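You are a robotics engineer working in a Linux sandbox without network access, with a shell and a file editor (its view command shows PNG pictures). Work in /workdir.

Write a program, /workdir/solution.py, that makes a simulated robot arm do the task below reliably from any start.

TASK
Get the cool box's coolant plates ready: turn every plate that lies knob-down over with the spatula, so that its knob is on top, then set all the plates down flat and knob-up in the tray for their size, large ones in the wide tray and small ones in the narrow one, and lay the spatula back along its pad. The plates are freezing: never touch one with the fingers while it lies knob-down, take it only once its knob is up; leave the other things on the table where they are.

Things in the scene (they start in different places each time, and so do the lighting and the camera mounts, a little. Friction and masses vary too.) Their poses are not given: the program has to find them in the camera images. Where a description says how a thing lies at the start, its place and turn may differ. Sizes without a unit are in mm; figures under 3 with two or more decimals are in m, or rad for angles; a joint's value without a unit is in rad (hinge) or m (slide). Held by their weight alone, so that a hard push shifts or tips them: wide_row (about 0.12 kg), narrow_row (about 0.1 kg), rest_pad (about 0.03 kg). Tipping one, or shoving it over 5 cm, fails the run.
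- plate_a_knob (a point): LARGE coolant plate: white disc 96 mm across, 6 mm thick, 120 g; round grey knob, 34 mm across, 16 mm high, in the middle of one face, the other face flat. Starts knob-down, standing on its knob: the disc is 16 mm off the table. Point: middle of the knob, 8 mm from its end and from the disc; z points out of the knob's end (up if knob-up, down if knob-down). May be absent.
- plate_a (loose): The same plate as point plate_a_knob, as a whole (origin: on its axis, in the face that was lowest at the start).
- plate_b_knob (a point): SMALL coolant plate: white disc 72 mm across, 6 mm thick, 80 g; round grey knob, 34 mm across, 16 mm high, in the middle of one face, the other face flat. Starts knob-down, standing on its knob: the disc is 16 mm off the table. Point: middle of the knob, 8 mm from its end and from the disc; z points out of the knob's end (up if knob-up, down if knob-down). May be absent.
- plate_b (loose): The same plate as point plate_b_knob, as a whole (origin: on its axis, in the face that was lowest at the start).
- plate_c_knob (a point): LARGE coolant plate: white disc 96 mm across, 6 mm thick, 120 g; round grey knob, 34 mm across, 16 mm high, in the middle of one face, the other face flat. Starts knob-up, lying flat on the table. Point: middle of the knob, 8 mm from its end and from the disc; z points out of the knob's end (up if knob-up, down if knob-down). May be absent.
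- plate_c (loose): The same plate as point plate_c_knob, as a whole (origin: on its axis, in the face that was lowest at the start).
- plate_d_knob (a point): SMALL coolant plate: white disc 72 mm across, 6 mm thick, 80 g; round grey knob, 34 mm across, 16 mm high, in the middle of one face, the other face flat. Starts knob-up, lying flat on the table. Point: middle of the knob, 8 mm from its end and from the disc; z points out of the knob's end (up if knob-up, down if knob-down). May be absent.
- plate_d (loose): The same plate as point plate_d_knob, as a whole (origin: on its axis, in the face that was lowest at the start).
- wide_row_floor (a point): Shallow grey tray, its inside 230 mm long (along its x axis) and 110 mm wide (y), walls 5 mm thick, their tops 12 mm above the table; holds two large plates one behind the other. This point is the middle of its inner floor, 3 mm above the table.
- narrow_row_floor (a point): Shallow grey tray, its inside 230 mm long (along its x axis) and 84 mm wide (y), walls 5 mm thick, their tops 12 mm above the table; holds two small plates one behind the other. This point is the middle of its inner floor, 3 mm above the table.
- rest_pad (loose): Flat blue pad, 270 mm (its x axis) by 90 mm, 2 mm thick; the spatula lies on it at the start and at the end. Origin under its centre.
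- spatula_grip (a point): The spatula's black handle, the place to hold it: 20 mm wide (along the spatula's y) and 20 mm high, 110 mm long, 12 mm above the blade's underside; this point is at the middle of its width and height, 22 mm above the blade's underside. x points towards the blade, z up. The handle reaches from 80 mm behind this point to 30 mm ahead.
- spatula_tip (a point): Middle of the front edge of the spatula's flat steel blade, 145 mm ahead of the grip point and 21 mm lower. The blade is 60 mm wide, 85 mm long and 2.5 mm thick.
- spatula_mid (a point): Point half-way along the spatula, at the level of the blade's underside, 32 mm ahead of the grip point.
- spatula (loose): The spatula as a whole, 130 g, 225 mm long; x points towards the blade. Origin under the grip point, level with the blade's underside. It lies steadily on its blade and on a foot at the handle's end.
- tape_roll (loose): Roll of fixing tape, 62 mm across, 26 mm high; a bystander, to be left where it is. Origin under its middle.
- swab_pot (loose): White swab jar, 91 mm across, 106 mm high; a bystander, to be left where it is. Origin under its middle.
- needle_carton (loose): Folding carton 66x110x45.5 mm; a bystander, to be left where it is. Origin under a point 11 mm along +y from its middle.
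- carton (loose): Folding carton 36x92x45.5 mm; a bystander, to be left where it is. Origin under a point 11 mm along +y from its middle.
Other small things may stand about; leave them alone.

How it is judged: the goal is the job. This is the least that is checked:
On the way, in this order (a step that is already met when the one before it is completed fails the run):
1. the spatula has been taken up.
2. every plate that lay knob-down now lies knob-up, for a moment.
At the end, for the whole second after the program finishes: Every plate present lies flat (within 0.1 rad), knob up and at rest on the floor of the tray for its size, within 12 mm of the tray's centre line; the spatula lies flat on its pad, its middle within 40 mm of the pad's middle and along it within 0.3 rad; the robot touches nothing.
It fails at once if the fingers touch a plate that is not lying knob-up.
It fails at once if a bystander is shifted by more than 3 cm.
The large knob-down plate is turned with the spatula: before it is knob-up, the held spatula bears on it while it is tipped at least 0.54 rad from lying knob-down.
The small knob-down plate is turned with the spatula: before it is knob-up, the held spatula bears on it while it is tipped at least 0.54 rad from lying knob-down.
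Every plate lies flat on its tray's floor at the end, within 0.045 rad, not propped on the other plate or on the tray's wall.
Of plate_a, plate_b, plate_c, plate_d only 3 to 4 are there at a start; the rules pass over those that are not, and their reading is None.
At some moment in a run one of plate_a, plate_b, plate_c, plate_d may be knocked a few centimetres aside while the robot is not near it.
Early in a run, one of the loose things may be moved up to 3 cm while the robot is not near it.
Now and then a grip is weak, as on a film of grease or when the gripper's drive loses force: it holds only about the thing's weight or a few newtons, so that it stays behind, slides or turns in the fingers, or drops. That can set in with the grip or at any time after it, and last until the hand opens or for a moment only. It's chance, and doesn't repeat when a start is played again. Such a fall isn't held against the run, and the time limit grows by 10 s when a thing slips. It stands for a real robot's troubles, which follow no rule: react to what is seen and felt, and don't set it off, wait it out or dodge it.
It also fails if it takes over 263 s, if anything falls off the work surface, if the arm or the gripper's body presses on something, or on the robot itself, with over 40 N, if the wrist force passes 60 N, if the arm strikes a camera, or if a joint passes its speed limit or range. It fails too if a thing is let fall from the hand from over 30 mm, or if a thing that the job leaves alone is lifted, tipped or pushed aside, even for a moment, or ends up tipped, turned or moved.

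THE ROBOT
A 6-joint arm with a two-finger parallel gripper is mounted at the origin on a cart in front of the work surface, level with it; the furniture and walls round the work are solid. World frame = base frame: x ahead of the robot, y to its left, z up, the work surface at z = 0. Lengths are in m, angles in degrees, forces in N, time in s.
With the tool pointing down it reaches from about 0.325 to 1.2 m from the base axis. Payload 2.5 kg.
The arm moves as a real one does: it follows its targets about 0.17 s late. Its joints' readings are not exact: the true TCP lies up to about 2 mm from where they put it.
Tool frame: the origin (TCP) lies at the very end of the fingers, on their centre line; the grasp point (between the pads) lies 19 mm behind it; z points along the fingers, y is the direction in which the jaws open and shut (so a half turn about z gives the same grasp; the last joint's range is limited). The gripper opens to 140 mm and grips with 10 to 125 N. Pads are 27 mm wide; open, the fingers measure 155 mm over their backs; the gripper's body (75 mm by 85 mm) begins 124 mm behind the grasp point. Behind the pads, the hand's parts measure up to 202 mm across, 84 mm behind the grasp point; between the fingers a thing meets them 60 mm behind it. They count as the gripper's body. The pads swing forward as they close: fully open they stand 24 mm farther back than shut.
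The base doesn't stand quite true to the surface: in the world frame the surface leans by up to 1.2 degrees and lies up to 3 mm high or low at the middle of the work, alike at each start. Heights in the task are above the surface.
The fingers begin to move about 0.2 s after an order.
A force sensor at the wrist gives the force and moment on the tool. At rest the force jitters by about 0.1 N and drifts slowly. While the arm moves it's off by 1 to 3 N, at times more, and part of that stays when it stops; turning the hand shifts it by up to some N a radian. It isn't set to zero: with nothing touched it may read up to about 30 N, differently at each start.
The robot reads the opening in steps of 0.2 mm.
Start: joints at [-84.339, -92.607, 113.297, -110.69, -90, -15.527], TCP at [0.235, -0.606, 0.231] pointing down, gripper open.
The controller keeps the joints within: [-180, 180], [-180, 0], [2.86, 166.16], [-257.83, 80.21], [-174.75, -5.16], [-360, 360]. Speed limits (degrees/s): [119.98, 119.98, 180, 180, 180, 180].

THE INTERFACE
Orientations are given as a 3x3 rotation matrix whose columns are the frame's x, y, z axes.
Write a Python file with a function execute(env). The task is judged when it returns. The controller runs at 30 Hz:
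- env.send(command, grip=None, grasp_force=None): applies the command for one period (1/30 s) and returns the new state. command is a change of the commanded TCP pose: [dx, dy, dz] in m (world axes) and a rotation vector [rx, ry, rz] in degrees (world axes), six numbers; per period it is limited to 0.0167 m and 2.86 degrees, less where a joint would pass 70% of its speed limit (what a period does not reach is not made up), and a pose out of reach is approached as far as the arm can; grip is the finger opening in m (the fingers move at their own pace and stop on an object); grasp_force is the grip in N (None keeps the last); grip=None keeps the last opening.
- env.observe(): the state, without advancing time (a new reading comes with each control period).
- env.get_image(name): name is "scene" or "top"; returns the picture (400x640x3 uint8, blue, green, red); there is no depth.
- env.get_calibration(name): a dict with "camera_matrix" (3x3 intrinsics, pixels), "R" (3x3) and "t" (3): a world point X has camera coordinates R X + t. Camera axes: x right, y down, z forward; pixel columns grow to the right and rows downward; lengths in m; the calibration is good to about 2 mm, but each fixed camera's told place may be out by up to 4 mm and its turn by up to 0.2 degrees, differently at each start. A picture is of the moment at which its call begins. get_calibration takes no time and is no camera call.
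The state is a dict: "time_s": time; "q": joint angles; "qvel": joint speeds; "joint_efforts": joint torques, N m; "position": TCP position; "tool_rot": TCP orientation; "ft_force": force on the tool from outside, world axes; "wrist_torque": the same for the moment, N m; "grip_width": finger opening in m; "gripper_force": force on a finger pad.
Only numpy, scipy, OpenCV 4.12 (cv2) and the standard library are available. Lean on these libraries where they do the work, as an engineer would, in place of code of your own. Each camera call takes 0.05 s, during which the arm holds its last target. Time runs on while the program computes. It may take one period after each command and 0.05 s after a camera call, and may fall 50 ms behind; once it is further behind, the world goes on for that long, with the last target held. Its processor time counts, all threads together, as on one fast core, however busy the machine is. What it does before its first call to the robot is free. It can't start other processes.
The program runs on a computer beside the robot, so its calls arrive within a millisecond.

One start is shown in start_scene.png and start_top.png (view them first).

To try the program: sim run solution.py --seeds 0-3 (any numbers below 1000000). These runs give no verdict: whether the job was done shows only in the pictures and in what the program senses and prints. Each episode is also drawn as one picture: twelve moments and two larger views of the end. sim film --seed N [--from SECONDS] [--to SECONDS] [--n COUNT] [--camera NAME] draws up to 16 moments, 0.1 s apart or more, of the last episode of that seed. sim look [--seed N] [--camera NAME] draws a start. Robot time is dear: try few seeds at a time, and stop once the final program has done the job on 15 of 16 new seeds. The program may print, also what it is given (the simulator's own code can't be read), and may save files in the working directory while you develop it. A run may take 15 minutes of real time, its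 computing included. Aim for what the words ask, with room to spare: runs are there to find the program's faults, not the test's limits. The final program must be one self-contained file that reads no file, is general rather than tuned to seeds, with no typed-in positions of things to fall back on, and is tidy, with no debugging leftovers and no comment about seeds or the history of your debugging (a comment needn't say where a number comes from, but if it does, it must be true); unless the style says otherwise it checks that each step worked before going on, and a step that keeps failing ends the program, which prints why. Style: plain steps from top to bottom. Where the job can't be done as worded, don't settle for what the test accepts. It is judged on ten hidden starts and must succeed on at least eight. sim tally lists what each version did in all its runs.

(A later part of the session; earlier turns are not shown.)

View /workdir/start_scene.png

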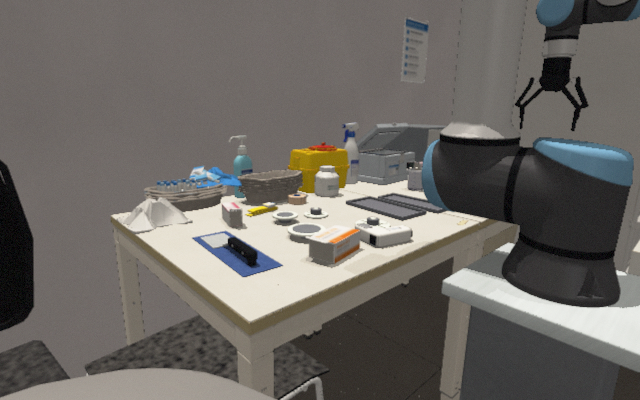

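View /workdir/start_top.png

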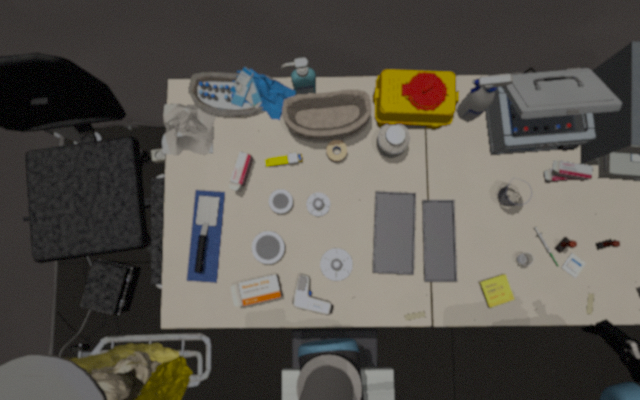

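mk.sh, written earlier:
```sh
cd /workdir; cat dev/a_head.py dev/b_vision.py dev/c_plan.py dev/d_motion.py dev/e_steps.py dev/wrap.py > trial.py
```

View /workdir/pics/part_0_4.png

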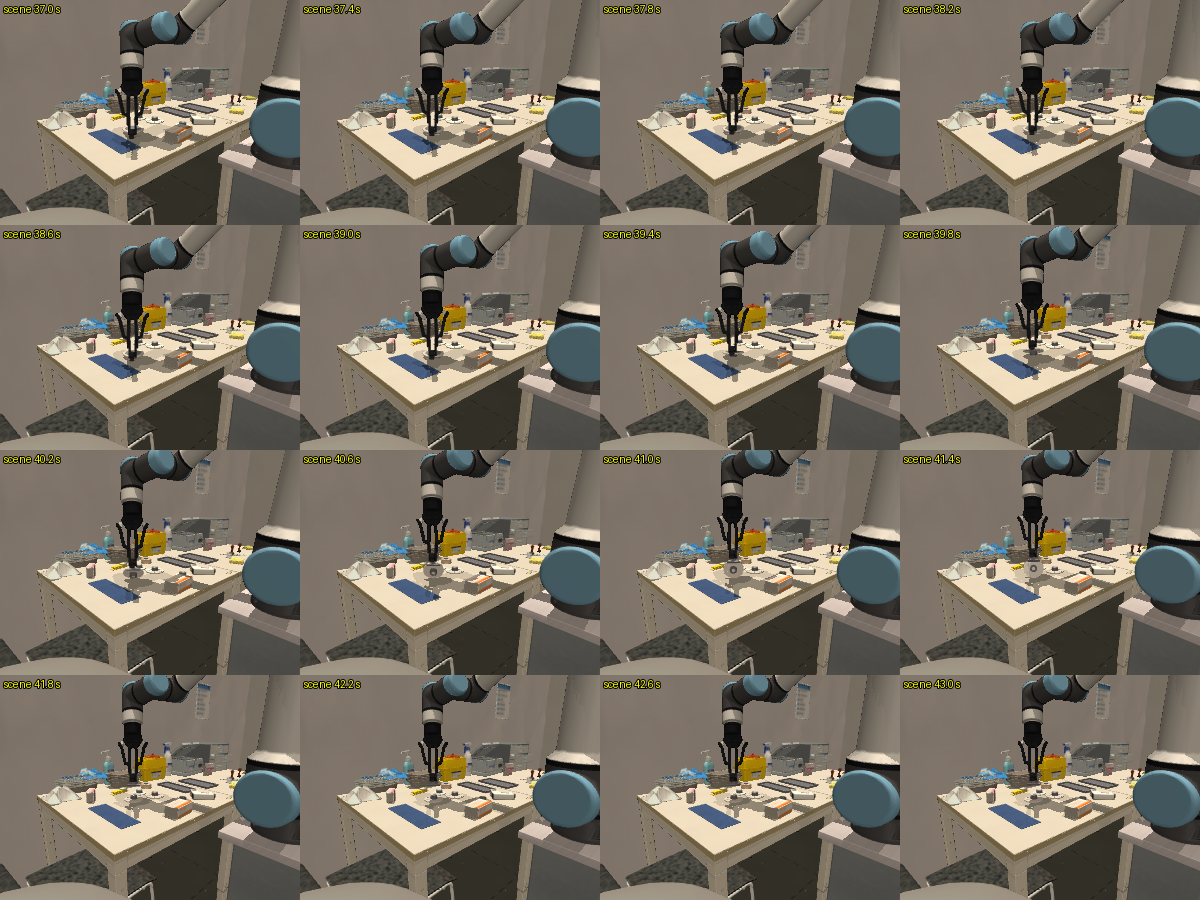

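```bash
cd /workdir; python3 - <<'E'
s=open('dev/b_vision.py').read()
a=s.index('def find_tray');b=s.index('def find_spatula')
s=s[:a]+'''def find_trays(view):
    """The tray for each size of plate. A wall is darker than the table and than the tray's floor."""
    def fits(size):
        def score(pose):
            return (view.match(TRAY[size], pose, GREY, 0.3)
                    - view.match(TRAY_INSIDE[size], pose, GREY, 0.1)) / 2

        headings = np.radians(np.arange(-24, 25, 2))
        guesses = (view.search(TRAY[size], GREY, 0.1, headings, count=4)
                   + view.search(TRAY_INSIDE[size], -GREY, 0.05, headings, count=3))
        return [fit for fit in (refine(score, guess) for guess in guesses) if fit[0] > 0.3]

    pairs = [(wide, narrow) for wide, narrow in product(fits(LARGE), fits(SMALL))
             if distance(wide[1][:2], narrow[1][:2]) > 0.1]
    if not pairs:
        raise Failed("cannot find both trays")
    wide, narrow = max(pairs, key=lambda pair: pair[0][0] + pair[1][0])
    return {LARGE: wide[1], SMALL: narrow[1]}


'''+s[b:]
s=''.join(l for l in s.splitlines(True) if 'DBG' not in l).rstrip()+'\n\n\n'
open('dev/b_vision.py','w').write(s)
s=open('dev/a_head.py').read()
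s=s.replace("import namedtuple\n","import namedtuple\nfrom itertools import product\n")
open('dev/a_head.py','w').write(s)
s=open('dev/c_plan.py').read()
s=s.replace("other.size + 0.008,","other.size + 0.004,")
open('dev/c_plan.py','w').write(s)

s=open('dev/d_motion.py').read()
s=s.replace('''ASIDE_LEFT = np.array([0.34, 0.40, 0.10, 0, 0])
''','''ASIDE_LEFT = np.array([0.30, 0.38, 0.15, 0, 0])
''').replace('''-np.pi / 2, 0])
''','''-np.pi / 2, 0])
ASIDE_WITH_SPATULA = np.array([0.37, 0.41, 0.08, 0, 0])
''')
s=s.replace('''class Slipped(Exception):
    """The thing in the hand has dropped or shifted."""''','''class Mishap(Exception):
    """A grasp missed, or the thing held dropped or shifted: look again and retry."""''')
s=s.replace('''        self.held_width = None

    @property''','''        self.holding = False

    @property''')
s=s.replace('''        if self.held_width and abs(self.state["grip_width"] - self.held_width) > 0.006:
            self.held_width = None
            raise Slipped("it left the fingers")''','''        if self.holding and self.state["grip_width"] < 0.006:
            self.holding = False
            raise Mishap("it slipped out of the fingers")''')
s=s.replace("self.opening, self.grip_force, self.held_width = opening, force, None","self.opening, self.grip_force, self.holding = opening, force, False")
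a=s.index("    def grasp")
s=s[:a]+'''    def grasp(self, width, force):
        """Close on a thing of a known width, which the soft pads read up to 5 mm short."""
        closed = self.set_fingers(0.0, force)
        if not width - 0.009 < closed < width + 0.005:
            self.set_fingers(width + 0.020, 20)
            raise Mishap(f"the fingers closed to {closed * 1000:.0f} mm")
        self.holding = True


'''
s=s.replace("def feel_down(self, depth, speed=0.006, force=2.5):","def feel_down(self, lowest, speed=0.007, force=2.5):")
s=s.replace('''"""Lower the hand slowly by at most depth; returns its height at contact, or None."""''','''"""Lower the hand slowly towards a height; returns its height at contact, or None."""''')
s=s.replace('''        start = self.pose[2]
        for z in start - np.minimum(np.arange(speed / RATE, depth + 0.2 * speed, speed / RATE), depth):
            self.send(self.at_height(z))''','''        for z in np.arange(self.pose[2], lowest - 0.25 * speed, -speed / RATE):
            self.send(self.at_height(max(z, lowest)))''')
open('dev/d_motion.py','w').write(s)
E
cat > dev/e_steps.py <<'E'
# ---------------------------------------------------------------- keeping track of the table

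class Scene:
    """What was last seen on the table."""

    def __init__(self, arm):
        self.arm = arm
        self.view = View(arm.env)
        self.plates = find_plates(self.view)
        self.count = max(len(self.plates), 3)
        self.pad, self.trays = find_pad(self.view), find_trays(self.view)
        self.outlines = []
        self.note_outlines()
        self.camera_error = np.zeros(2)    # where a plate is seen, less where the hand put it

    def note_outlines(self):
        self.outlines.append(clutter(self.view, self.plates, self.pad))

    def look(self, aside):
        """Move aside and find the plates, shifting the arm and its shadow if one is not seen."""
        for shift in ((0, 0, 0), (-0.02, 0.05 * np.sign(aside[1]), 0.03)):
            self.arm.travel(aside + (*shift, 0, 0))
            self.view = View(self.arm.env)
            self.plates = find_plates(self.view)
            LOG("look", self.view, self.plates)
            if len(self.plates) >= self.count:
                self.count = min(len(self.plates), 4)
                break

    def knob_down(self):
        return [plate for plate in self.plates if not plate.knob_up]

    def lanes(self):
        spatula = self.arm.holding and within(placed_pose((MID_X, 0.02), self.arm.pose[[0, 1, 3]]), 0.30, 0.11)
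        now = clutter(self.view, self.plates, self.pad, ignore=spatula)
        return Lanes(without_arm_shadow(now, self.outlines), self.pad, self.trays)


def gap_to_plates(points, plates):
    return min([distance(points, plate.xy).min() - plate.size for plate in plates], default=1.0)


# ---------------------------------------------------------------- the spatula

class Spatula:
    """Taking, using and laying down the spatula."""

    HOLD_Z = 0.010    # the fingertips' height above the blade's underside
    OPENING = 0.048
    FIRM, LOOSE = 90, 12

    def __init__(self, arm, scene):
        self.arm, self.scene = arm, scene
        self.hold_x = 0.0

    def hand_pose(self, tip_xy, tip_z, heading, pitch=0.0):
        """The hand's pose that puts the underside of the tip at a place."""
        ahead, up = turned((self.hold_x - TIP_X, self.HOLD_Z), -pitch)
        return np.array([*(tip_xy + ahead * unit(heading)), tip_z + up, heading, pitch])

    def take(self):
        arm, scene = self.arm, self.scene
        cold = scene.knob_down()
        scene.look(ASIDE_LEFT)
        arm.opening = self.OPENING
        pose = find_spatula(scene.view)
        LOG("spatula", pose)

        # It balances at the grip point; hold it elsewhere only to keep off a knob-down plate.
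        def room(x):
            fingers = box(x - 0.014, x + 0.014, self.OPENING + 0.016, 0, 0).points
            return min(gap_to_plates(placed(fingers, pose), cold + scene.knob_down()), 0.014)

        self.hold_x = max((0.0, 0.015, -0.020, -0.040, -0.060), key=room)
        if room(self.hold_x) < 0.004:
            raise Failed("the spatula's handle lies too near a knob-down plate")
        tip = placed([TIP_X, 0], pose)
        arm.travel(self.hand_pose(tip, CARRY, pose[2]))
        arm.move(self.hand_pose(tip, 0.028, pose[2]), speed=0.1)
        touch = arm.feel_down(PAD_H + self.HOLD_Z, speed=0.009)
        if touch is not None and touch > 0.024:
            raise Mishap("a finger came down on the spatula's handle")
        arm.grasp(0.020, self.FIRM)
        arm.move(arm.at_height(CARRY + self.HOLD_Z), speed=0.1)

    def lower(self, pose):
        """Lower the hand to a pose. If the spatula has drooped and lands early, ease the grip
        so that the table turns it back."""
        if self.arm.feel_down(pose[2], speed=0.03, force=3.5) is not None:
            print("The spatula has drooped in the fingers.")
            self.arm.grip_force = self.LOOSE
            self.arm.wait(0.4)
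            self.arm.feel_down(pose[2], speed=0.015, force=20)
            self.arm.grip_force = self.FIRM
            self.arm.wait(0.4)

    def turn_over(self, plate, heading):
        """Slide the tip under the disc, lift that side, and follow it over until it topples."""
        def tip_at(ahead, z):
            return self.hand_pose(plate.xy + ahead * unit(heading), z, heading, PITCH)

        # Find the table with the tip, which also shows that the grip is sound.
        arm, start = self.arm, -plate.size - STAND_OFF
        arm.travel(tip_at(start, CARRY))
        self.lower(tip_at(start, 0.008))
        touch = arm.feel_down(tip_at(start, -0.006)[2], speed=0.006, force=1.2)
        LOG("touch", None if touch is None else touch - tip_at(start, 0)[2])
        if touch is None or touch > tip_at(start, 0.005)[2]:
            raise Mishap("the spatula's tip did not meet the table where it should")
        table = touch - tip_at(start, 0)[2]

        # Push the knob a little, then draw back to a known distance from it.
        low = table + 0.0025
        arm.move(tip_at(start, low))
        arm.move(tip_at(NUDGE - KNOB_R, low), speed=0.05)
        arm.wait(0.2)
        arm.move(tip_at(NUDGE - LIFT_R[plate.size], low), speed=0.05)

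        # Lift along the arc, and on a little in case the plate has slid.
        arc = lifting_arc(plate.size) + (NUDGE, table - 0.002)
        arm.move(*(tip_at(*spot) for spot in arc), tip_at(*arc[-1] + (0.012, 0)), speed=0.045)
        arm.wait(0.4)

        # Back where it came down, set the tip right before carrying it over other things.
        arm.move(tip_at(start, arc[-1, 1] + 0.005), speed=0.12)
        self.lower(tip_at(start, 0.008))
        arm.move(tip_at(start, CARRY), speed=0.1)

    def lay_down(self):
        arm, pad = self.arm, self.scene.pad

        def room(y):
            outline = placed(box(TAIL_X - MID_X, TIP_X - MID_X, BLADE_WIDTH, 0, 0).points + (0, y), pad)
            return min(gap_to_plates(outline, self.scene.plates), 0.012)

        tip = placed([TIP_X - MID_X, max((0.0, 0.012, -0.012), key=room)], pad)
        arm.travel(self.hand_pose(tip, CARRY, pad[2]))
        self.lower(self.hand_pose(tip, 0.024, pad[2]))
        resting = PAD_H + self.HOLD_Z
        touch = arm.feel_down(resting - 0.003)
        LOG("lay", touch)
        if touch is not None and touch > resting + 0.005:
            arm.grip_force = self.LOOSE
            arm.feel_down(resting, force=8)
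        arm.set_fingers(self.OPENING, 20)

    def is_on_pad(self):
        pad = self.scene.pad = find_pad(self.scene.view)
        pose = find_spatula(self.scene.view)
        along, across = np.abs(local(placed([MID_X, 0], pose), pad))
        LOG("onpad", along, across, wrapped(pose[2] - pad[2]))
        return along < 0.022 and across < 0.020 and abs(wrapped(pose[2] - pad[2])) < 0.15


# ---------------------------------------------------------------- the plates and their trays

KNOB_HOLD = 0.0085    # the fingertips' height above a plate's underside


def over_tray(plate, tray, size):
    return np.all(np.abs(local(plate.xy, tray))
                  < np.add((TRAY_LENGTH / 2, TRAY_WIDTH[size] / 2), plate.size))


def is_stowed(plate, tray):
    """Whether a plate lies inside the tray's walls and leaves its other half free."""
    along, across = np.abs(local(plate.xy, tray))
    return (across < TRAY_WIDTH[plate.size] / 2 - plate.size - 0.0005
            and plate.size - 0.006 < along < TRAY_LENGTH / 2 - plate.size - 0.001)


def free_place(plate, plates, tray):
    """The middle of the tray's longest free stretch; in an empty tray, its near half."""
    for other in plates:
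        if other is not plate and over_tray(other, tray, plate.size):
            along = local(other.xy, tray)[0]
            return placed([(along - np.sign(along) * (other.size + TRAY_LENGTH / 2)) / 2, 0], tray)
    return placed([-0.054, 0], tray)


def carry_to_tray(arm, scene, plate, place):
    """Take a plate by its knob and set it down on the tray's floor.

    The jaws close along the tray, so they do not shift the plate across it. The camera's error,
    alike at both ends of the carry, then cancels in the direction in which the fit is tight.
    """
    tray = scene.trays[plate.size]

    def hand(xy, z):
        return np.array([*(xy - scene.camera_error), z, tray[2] - np.pi / 2, 0])

    in_a_tray = any(over_tray(plate, pose, size) for size, pose in scene.trays.items())
    floor = TRAY_FLOOR if in_a_tray else 0
    arm.opening = 0.064
    arm.travel(hand(plate.xy, CARRY + KNOB_HOLD))
    arm.move(hand(plate.xy, floor + PLATE_H + 0.004), speed=0.1)
    touch = arm.feel_down(floor + KNOB_HOLD)
    if touch is not None:
        LOG("picktouch", touch)
        if touch > floor + 0.013:
            raise Mishap("a finger came down on the knob")
        arm.move(arm.at_height(touch + 0.004))
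    resting = arm.pose[2] - floor + TRAY_FLOOR
    arm.grasp(2 * KNOB_R, force=40)

    arm.travel(hand(place, CARRY + KNOB_HOLD), speed=0.18)
    # If it lands early it is on a wall, so try to either side; failing that, it hangs low in the
    # fingers, and is set down in the middle.
    for across in (0, 0.004, -0.004, 0):
        arm.move(hand(place + turned((0, across), tray[2]), resting + 0.014), speed=0.08)
        touch = arm.feel_down(resting - 0.004, speed=0.006)
        LOG("place", touch and touch - resting)
        seated = touch is None or touch < resting + 0.005
        if seated:
            break
    arm.set_fingers(0.056, 20)
    if not seated:
        raise Mishap("the plate did not reach the tray's floor")


# ---------------------------------------------------------------- the job

TIGHT, TOO_TIGHT = 0.008, -0.015    # room round a turn; outlines are seen about 6 mm too big


def stow_plates(arm, scene):
    """Put every knob-up plate in its tray, looking after each at how they all lie."""
    place, doubtful = None, None
    for _ in range(11):
        scene.look(ASIDE_RIGHT)
        scene.trays = find_trays(scene.view)
        LOG("trays", [local(p.xy, scene.trays[p.size]) for p in scene.plates if p.xy[1] < -0.08])
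        if place is not None:
            for plate in scene.plates:
                if distance(plate.xy, place) < 0.014:
                    along = unit(scene.trays[plate.size][2])
                    scene.camera_error += along * np.dot(plate.xy - place, along)
        waiting = [plate for plate in scene.plates if plate.knob_up
                   and (not is_stowed(plate, scene.trays[plate.size])
                        or doubtful is not None and distance(plate.xy, doubtful) < 0.03)]
        if not waiting:
            return
        plate = min(waiting, key=lambda plate: min(distance(plate.xy, tray[:2])
                                                   for tray in scene.trays.values()))
        place, doubtful = free_place(plate, scene.plates, scene.trays[plate.size]), None
        try:
            carry_to_tray(arm, scene, plate, place)
        except Mishap as mishap:
            print(f"Carrying a {SIZE_NAME[plate.size]} plate: {mishap}.")
            place, doubtful = None, arm.pose[:2]
    raise Failed("the plates will not stay in their trays")


def turn_plates(arm, scene, spatula):
    """Turn every knob-down plate over, looking after each turn at whether it worked."""
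    made_room, regrip, last_count = False, False, np.inf
    for _ in range(10):
        try:
            if regrip and arm.holding:
                spatula.lay_down()
            regrip = False
            scene.look(ASIDE_WITH_SPATULA if arm.holding else ASIDE_LEFT)
            if not scene.knob_down() and (len(scene.plates) >= scene.count or arm.holding):
                return
            if arm.holding and len(scene.knob_down()) >= last_count:
                last_count = np.inf
                raise Mishap("the plate did not go over")
            if not arm.holding and not scene.knob_down():
                return

            lanes = scene.lanes()
            room, plate, heading = lanes.choose(scene.plates)
            LOG("lane", room, plate, np.degrees(heading), landing(plate, heading).xy, lanes.choose(scene.knob_down())[0])
            if room < TIGHT and not made_room and lanes.choose(scene.knob_down())[0] > room + 0.004:
                print("No safe room to turn a plate: the knob-up ones go to their trays first.")
                if arm.holding:
                    return_spatula(arm, scene, spatula)
                stow_plates(arm, scene)
                made_room, last_count = True, np.inf
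            elif not arm.holding:
                last_count = np.inf
                spatula.take()
            elif room < TOO_TIGHT:
                raise Failed("there is no room to turn a plate without touching something else")
            else:
                last_count = len(scene.knob_down())
                spatula.turn_over(plate, heading)
        except Mishap as mishap:
            print(f"Using the spatula: {mishap}.")
            regrip = True
    raise Failed("the plates will not turn over")


def return_spatula(arm, scene, spatula):
    """Lay the spatula on its pad and see that it lies there."""
    for _ in range(5):
        try:
            if arm.holding:
                spatula.lay_down()
            scene.look(ASIDE_LEFT)
            if spatula.is_on_pad():
                return
            spatula.take()
        except Mishap as mishap:
            print(f"Laying the spatula back: {mishap}.")
    raise Failed("the spatula will not lie on its pad")


def execute(env):
    try:
        arm = Arm(env)
        scene = Scene(arm)
        spatula = Spatula(arm, scene)
        scene.look(ASIDE_RIGHT)
        scene.note_outlines()
        for _ in range(3):    # more than once only if a dropped plate lands knob-down
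            turn_plates(arm, scene, spatula)
            return_spatula(arm, scene, spatula)
            stow_plates(arm, scene)
            if len(scene.plates) >= scene.count and not scene.knob_down() and spatula.is_on_pad():
                print(f"Done: {len(scene.plates)} plates in their trays, the spatula on its pad.")
                return
        raise Failed("a plate is out of sight or still knob-down, or the spatula is off its pad")
    except Failed as reason:
        print(f"Stopped: {reason}.")
E
python3 - <<'E'
s=open('/workdir/dev/e_steps.py').read()
s=s.replace('''        spatula = self.arm.holding and within(placed_pose((MID_X, 0.02), self.arm.pose[[0, 1, 3]]), 0.30, 0.11)
''','''        x, y, _, heading, _ = self.arm.pose
        spatula = self.arm.holding and within(np.array([x + MID_X, y + 0.02, heading]), 0.30, 0.11)
''')
s=s.replace('''            if not scene.knob_down() and (len(scene.plates) >= scene.count or arm.holding):
''','''            if not scene.knob_down():
''').replace('''            if not arm.holding and not scene.knob_down():
                return
''','')
s=s.replace('''        pose = find_spatula(scene.view)
        LOG("spatula"''','''        scene.pad, pose = find_pad(scene.view), find_spatula(scene.view)
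        LOG("spatula"''')
open('/workdir/dev/e_steps.py','w').write(s)
s=open('/workdir/dev/d_motion.py').read()
s=s.replace('''        if self.pose[2] < min(pose[2], CARRY) - 0.001:
            self.move(self.at_height(min(pose[2], CARRY + 0.010)), speed=0.15)''','''        self.rise()''').replace('''    def travel(''','''    def rise(self):
        """Go straight up until the fingers, and a spatula sloping down from them, are clear."""
        clear = CARRY + 0.008 + TIP_X * np.sin(self.pose[4])
        if self.pose[2] < clear - 0.002:
            self.move(self.at_height(clear), speed=0.12)

    def travel(''')
open('/workdir/dev/d_motion.py','w').write(s)
E
sed -i 's/\[find_tray(v,k) for k in TRAY\]/find_trays(v)/; s/range(36)/(23,32,25,35)/' dev/t4.py; python3 dev/t4.py; sh dev/mk.sh; time sim run trial.py --seeds 20-23
```

```text
23 {0.048: array([ 0.574, -0.288, -0.065]), 0.036: array([ 0.53 , -0.131, -0.049])}
32 {0.048: array([ 0.587, -0.13 , -0.03 ]), 0.036: array([ 0.596, -0.336,  0.026])}
25 {0.048: array([ 0.599, -0.341, -0.03 ]), 0.036: array([ 0.564, -0.209,  0.05 ])}
35 {0.048: array([ 0.519, -0.205,  0.079]), 0.036: array([ 0.551, -0.326,  0.075])}
seed 20: ran (120.37 s, 9.02 s of it while the program computed)
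  peaks (forces smoothed over 0.04 s; joint_speed as a share of its limit): {'wrist_N': 14.31, 'joint_speed': 0.5}
  printed:
    id 2403762586
    4.4 look S(628,-18) s(488,113)
    5.6 look S(628,-18) s(488,112)
    9.4 look S(628,-18) L(500,-37) s(488,113)
    9.5 lane -0.0003961919969895551 Plate(xy=array([0.4878, 0.1126]), size=0.036, knob_up=False) 95.0 [0.4797 0.2061] -0.0008807291213003274
    10.4 look S(628,-18) L(500,-37) s(488,112)
    11.1 spatula [ 0.4573  0.3944 -0.0174]
    19.4 look S(628,-18) L(500,-37) s(488,112)
    19.4 lane 0.002012951391711727 Plate(xy=array([0.4879, 0.1125]), size=0.036, knob_up=False) 95.0 [0.4797 0.206 ] 0.0015543526759672
    27.1 touch 0.00011488637424422049
    40.6 look S(628,-18) S(476,202) L(500,-37)
    47.6 lay 0.012468109128577829
    50.6 look S(628,-18) S(476,203) L(500,-37)
    51.3 onpad 0.00010339987394280066 0.00410218461048216 -0.00012453673516699126
    54.9 look S(628,-18) L(500,-37) S(476,203)
    55.8 trays []
    69.2 place 0.00033029763368412624
    72.3 look L(501,-37) S(516,-311) S(476,203)
    73.2 trays [array([-0.0554, -0.0021])]
    Carrying a large plate: it slipped out of the fingers.
    82.1 look S(516,-311) L(500,-37) S(476,203)
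    82.9 trays [array([-0.0554, -0.002 ])]
    95.0 place 0.0003015976748996802
    98.1 look L(543,-170) S(516,-311) S(476,203)
    98.9 trays [array([-0.0538, -0.0007]), array([-0.0554, -0.0021])]
    114.0 place 0.0003245481282388267
    117.5 look L(544,-170) S(619,-302) S(516,-311)
    118.4 trays [array([-0.0536, -0.0009]), array([ 0.0483, -0.0014]), array([-0.0553, -0.0017])]
    119.1 onpad 0.0002108307696162711 0.00383313406311678 0.0012237417300391407
    Done: 3 plates in their trays, the spatula on its pad.
seed 21: ran (113.18 s, 8.27 s of it while the program computed)
  peaks (forces smoothed over 0.04 s; joint_speed as a share of its limit): {'wrist_N': 15.01, 'joint_speed': 0.48}
  printed:
    id 2304322565
    4.4 look S(646,-6) L(498,33) l(661,242)
    8.0 look S(646,-6) L(498,34) l(661,242)
    8.1 lane 0.01972226812206635 Plate(xy=array([0.6606, 0.2416]), size=0.048, knob_up=False) -90.0 [0.6606 0.1257] 0.019444536244132705
    9.1 look S(646,-6) L(498,34) l(661,242)
    9.8 spatula [0.5026 0.4141 0.1465]
    18.5 look S(646,-6) L(498,33) l(661,242)
    18.5 lane 0.01972334255534762 Plate(xy=array([0.6606, 0.2415]), size=0.048, knob_up=False) -90.0 [0.6606 0.1257] 0.019446685110695243
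    25.9 touch -0.0014787403298306273
    40.8 look L(689,121) S(646,-6) L(498,34)
    48.0 lay 0.012452789468843536
    51.2 look L(689,121) S(646,-6) L(498,33)
    51.9 onpad 0.0001950756258782825 0.005322136780810038 0.0020815274686034613
    55.5 look L(689,121) S(646,-6) L(498,33)
    56.4 trays []
    69.5 place 0.00033399885751321697
    72.5 look S(519,-191) L(689,121) L(498,34)
    73.4 trays [array([-0.052 , -0.0014])]
    87.1 place 0.0001863871110026373
    90.5 look S(519,-191) L(689,121) L(570,-353)
    91.4 trays [array([-0.052 , -0.0014]), array([-0.0535, -0.001 ])]
    106.4 place 0.00046000178335910656
    110.3 look L(678,-361) S(519,-191) L(570,-353)
    111.2 trays [array([ 0.055 , -0.0011]), array([-0.0521, -0.0012]), array([-0.0535, -0.001 ])]
    111.9 onpad 0.0002299408092119224 0.005079036196365631 -0.0009010664856985429
    Done: 3 plates in their trays, the spatula on its pad.
seed 22: ran (154.89 s, 9.44 s of it while the program computed)
  peaks (forces smoothed over 0.04 s; joint_speed as a share of its limit): {'wrist_N': 14.63, 'joint_speed': 0.48}
  printed:
    id 2529928547
    4.4 look S(645,40) L(545,-17) l(495,166) s(623,149)
    8.0 look S(645,40) L(545,-17) l(484,178) s(624,149)
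    8.1 lane 0.017976283533259817 Plate(xy=array([0.4843, 0.1783]), size=0.048, knob_up=False) 90.0 [0.4843 0.2942] 0.020692559673160207
    9.1 look S(645,40) L(545,-17) l(484,178) s(624,149)
    9.8 spatula [ 0.5136  0.3943 -0.0202]
    18.5 look S(645,40) L(545,-17) l(484,178) s(624,149)
    18.6 lane 0.014468767345462772 Plate(xy=array([0.4843, 0.1783]), size=0.048, knob_up=False) 85.0 [0.4944 0.2938] 0.014178110475574714
    26.0 touch -4.944165696998959e-05
    41.1 look S(645,40) L(496,291) L(545,-17) s(624,149)
    41.1 lane 0.018103131261004747 Plate(xy=array([0.6237, 0.1492]), size=0.036, knob_up=False) 55.0 [0.6775 0.2261] 0.04
    48.5 touch -0.00024740096216050583
    61.8 look S(645,40) L(496,291) L(545,-17) S(677,224)
    69.0 lay 0.01249576357863128
    72.2 look S(645,40) L(496,291) L(545,-17) S(677,224)
    72.9 onpad 0.00043689663772267034 0.0015702193450426703 0.00613647623690472
    76.5 look S(645,40) L(496,291) L(545,-17) S(677,224)
    77.4 trays []
    89.8 place 0.00035627055764332963
    93.0 look S(645,40) L(496,291) L(565,-193) S(677,224)
    93.9 trays [array([-0.0551,  0.0008])]
    108.1 place 0.00036856340583557405
    111.5 look S(556,-357) L(496,291) L(564,-193) S(677,225)
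    112.4 trays [array([-0.054 ,  0.0008]), array([-0.0552,  0.0008])]
    128.3 place 0.00033211611809751823
    132.0 look S(658,-352) S(556,-357) L(496,291) L(564,-193)
    132.9 trays [array([0.0482, 0.0002]), array([-0.0542,  0.0005]), array([-0.0553,  0.0007])]
    148.3 place 0.0003719629719757707
    152.0 look S(658,-352) L(674,-191) S(556,-357) L(564,-193)
    152.9 trays [array([0.0482, 0.0004]), array([0.0541, 0.0004]), array([-0.0542,  0.0006]), array([-0.0552,  0.0008])]
    153.6 onpad 0.00028826828213648935 0.0013687091683433177 0.010809441445885248
    Done: 4 plates in their trays, the spatula on its pad.
seed 23: ran (20.05 s, 2.93 s of it while the program computed)
  peaks (forces smoothed over 0.04 s; joint_speed as a share of its limit): {'wrist_N': 11.26, 'joint_speed': 0.48}
  printed:
    id 2303363775
    4.4 look L(490,31) l(437,192) s(649,131)
    8.0 look L(491,32) l(437,192) s(649,131)
    8.2 lane -0.03180452069001964 Plate(xy=array([0.4372, 0.1921]), size=0.048, knob_up=False) 80.0 [0.4574 0.3062] -0.03226716207515585
    9.2 look L(490,32) l(437,192) s(649,131)
    9.9 spatula [ 0.492   0.4316 -0.1653]
    18.5 look L(490,32) S(354,282) l(437,192) s(649,131)
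    18.7 lane -0.03158920331010461 Plate(xy=array([0.4371, 0.1921]), size=0.048, knob_up=False) 80.0 [0.4573 0.3063] -0.03003694979233356
    Stopped: there is no room to turn a plate without touching something else.
seed 20 drawn, picture: /workdir/pics/film_42_20.png
seed 21 drawn, picture: /workdir/pics/film_42_21.png
seed 22 drawn, picture: /workdir/pics/film_42_22.png
seed 23 drawn, picture: /workdir/pics/film_42_23.png
4 run

real	3m59.591s
user	0m0.026s
sys	0m0.005s
```

```bash
cd /workdir; cat > dev/r.py <<'E'
import pickle,sys
exec(''.join(open('dev/'+f).read() for f in('a_head.py','b_vision.py','c_plan.py')))
np.set_printoptions(precision=3,suppress=True,linewidth=200)
def views(n):
    out=[]
    for t,d in pickle.load(open(f'dev/r{n}.pkl','rb'))['v']:
        v=View.__new__(View); v.__dict__=d; out.append((t,v))
    return out
def plan(v,cells=None):
    im=np.clip(np.exp(v.colours(GRID,.012)[...,:3])*1.3,0,255).astype('u1')
    if cells is not None: im[cells]=(0,0,160)
    return cv2.resize(im[::-1,::-1],None,fx=1.9,fy=1.9,interpolation=cv2.INTER_CUBIC)
E
cat > dev/r1.py <<'E'
exec(open('dev/r.py').read())
T=[]
for n in(2303363775,2403762586):
    V=views(n); V=[V[i] for i in ((0,1,3) if n==2303363775 else (0,2,4))]
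    T.append(np.hstack([plan(v) for t,v in V])); pad=find_pad(V[0][1])
    T.append(np.hstack([plan(v,clutter(v,find_plates(v),pad)) for t,v in V]))
cv2.imwrite('dev/o.png',np.vstack(T))
E
python3 dev/r1.py; sim film --seed 21 --from 29 --to 34 --n 16 --camera top
```

View /workdir/dev/o.png

```text
picture: /workdir/pics/part_1_21.png
```

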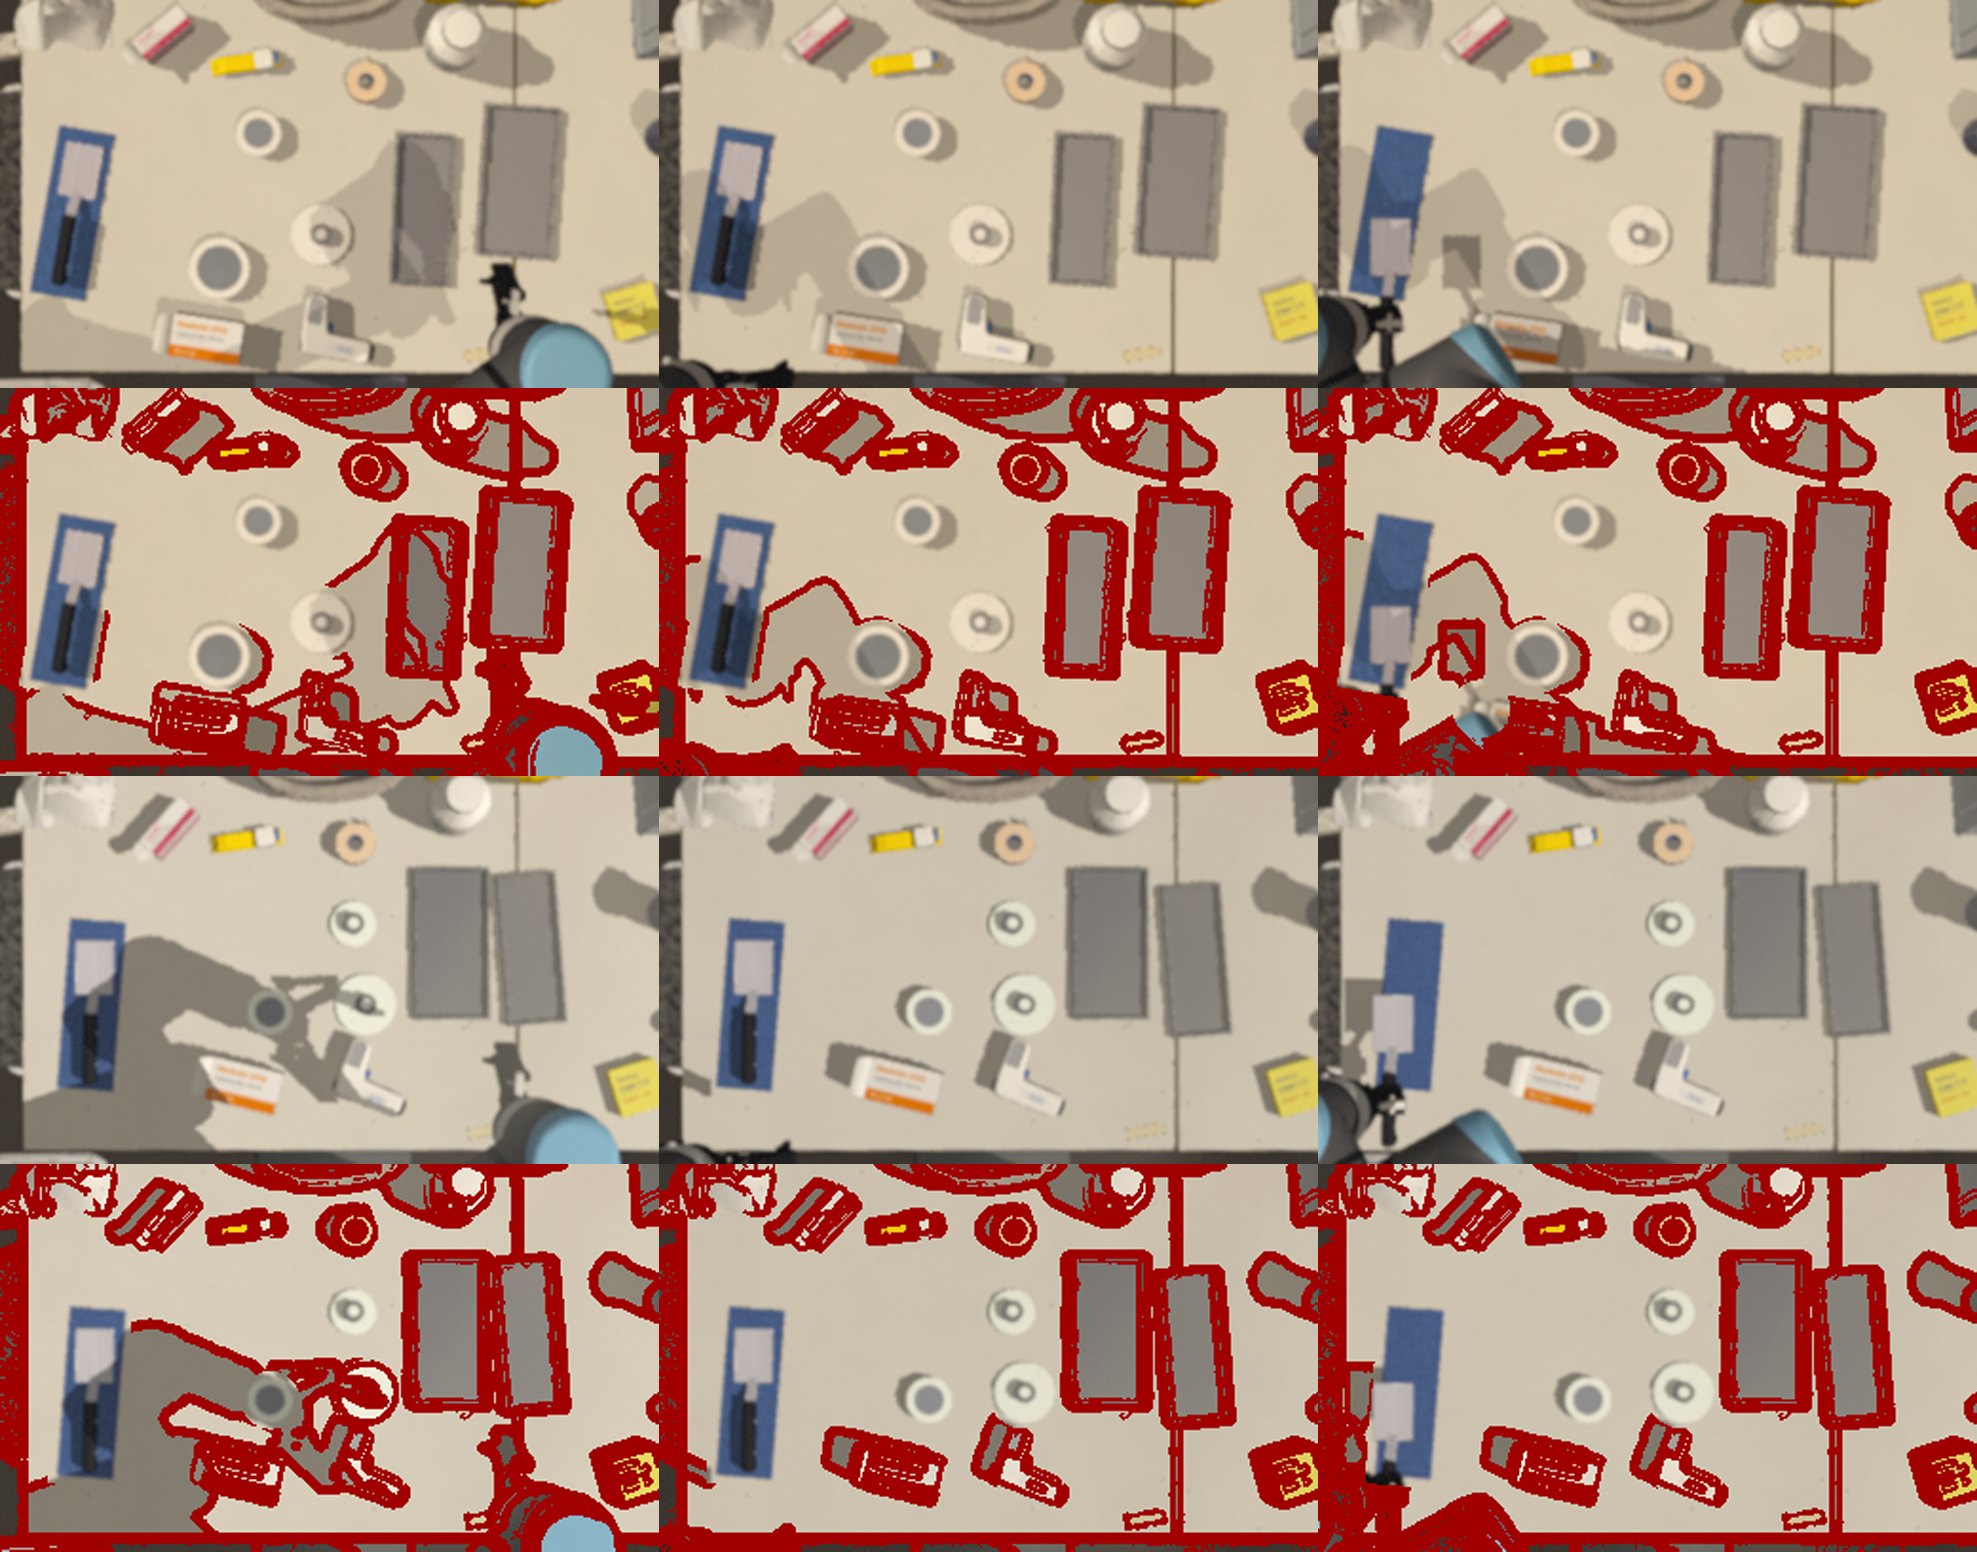

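View /workdir/pics/part_1_21.png

```bash
cd /workdir; sim film --seed 21 --from 30 --to 33.2 --n 16
```

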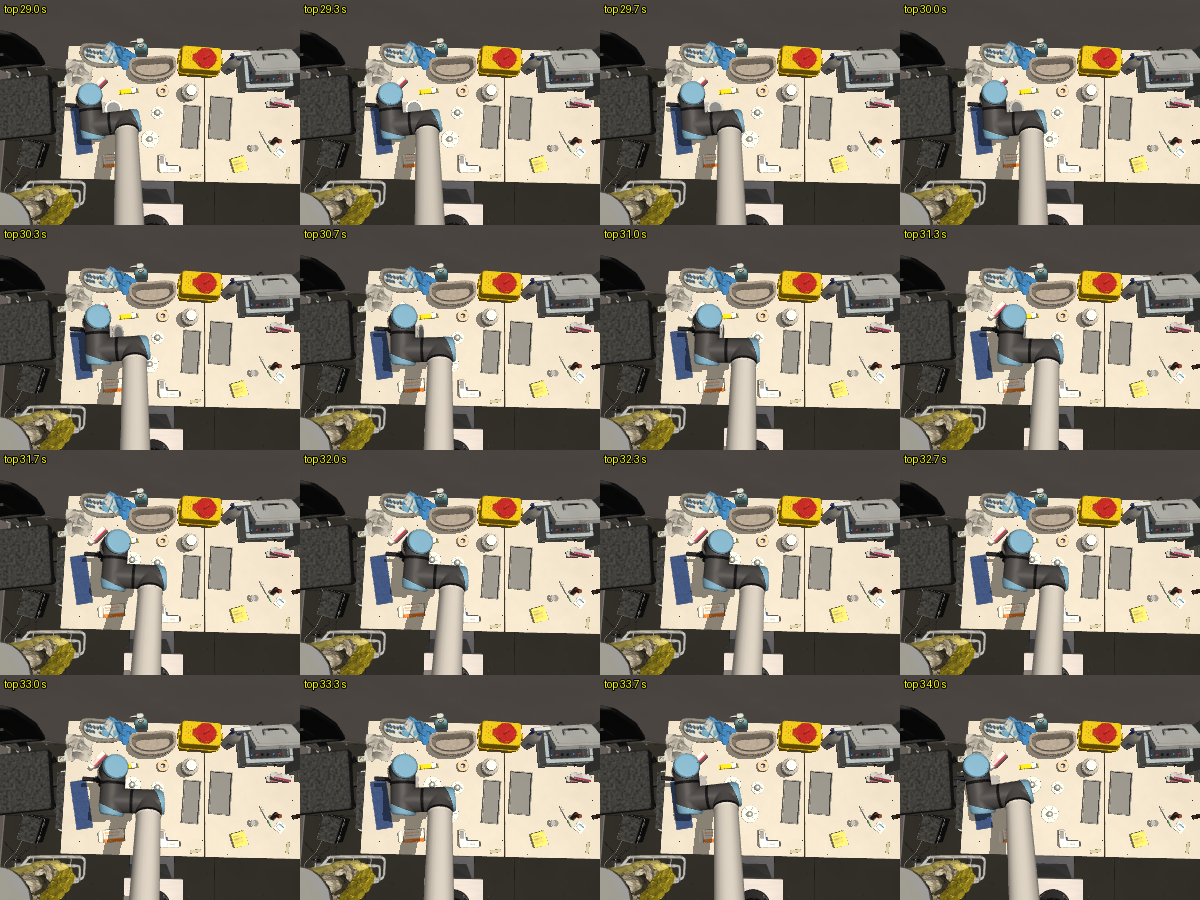

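```text
picture: /workdir/pics/part_2_21.png
```

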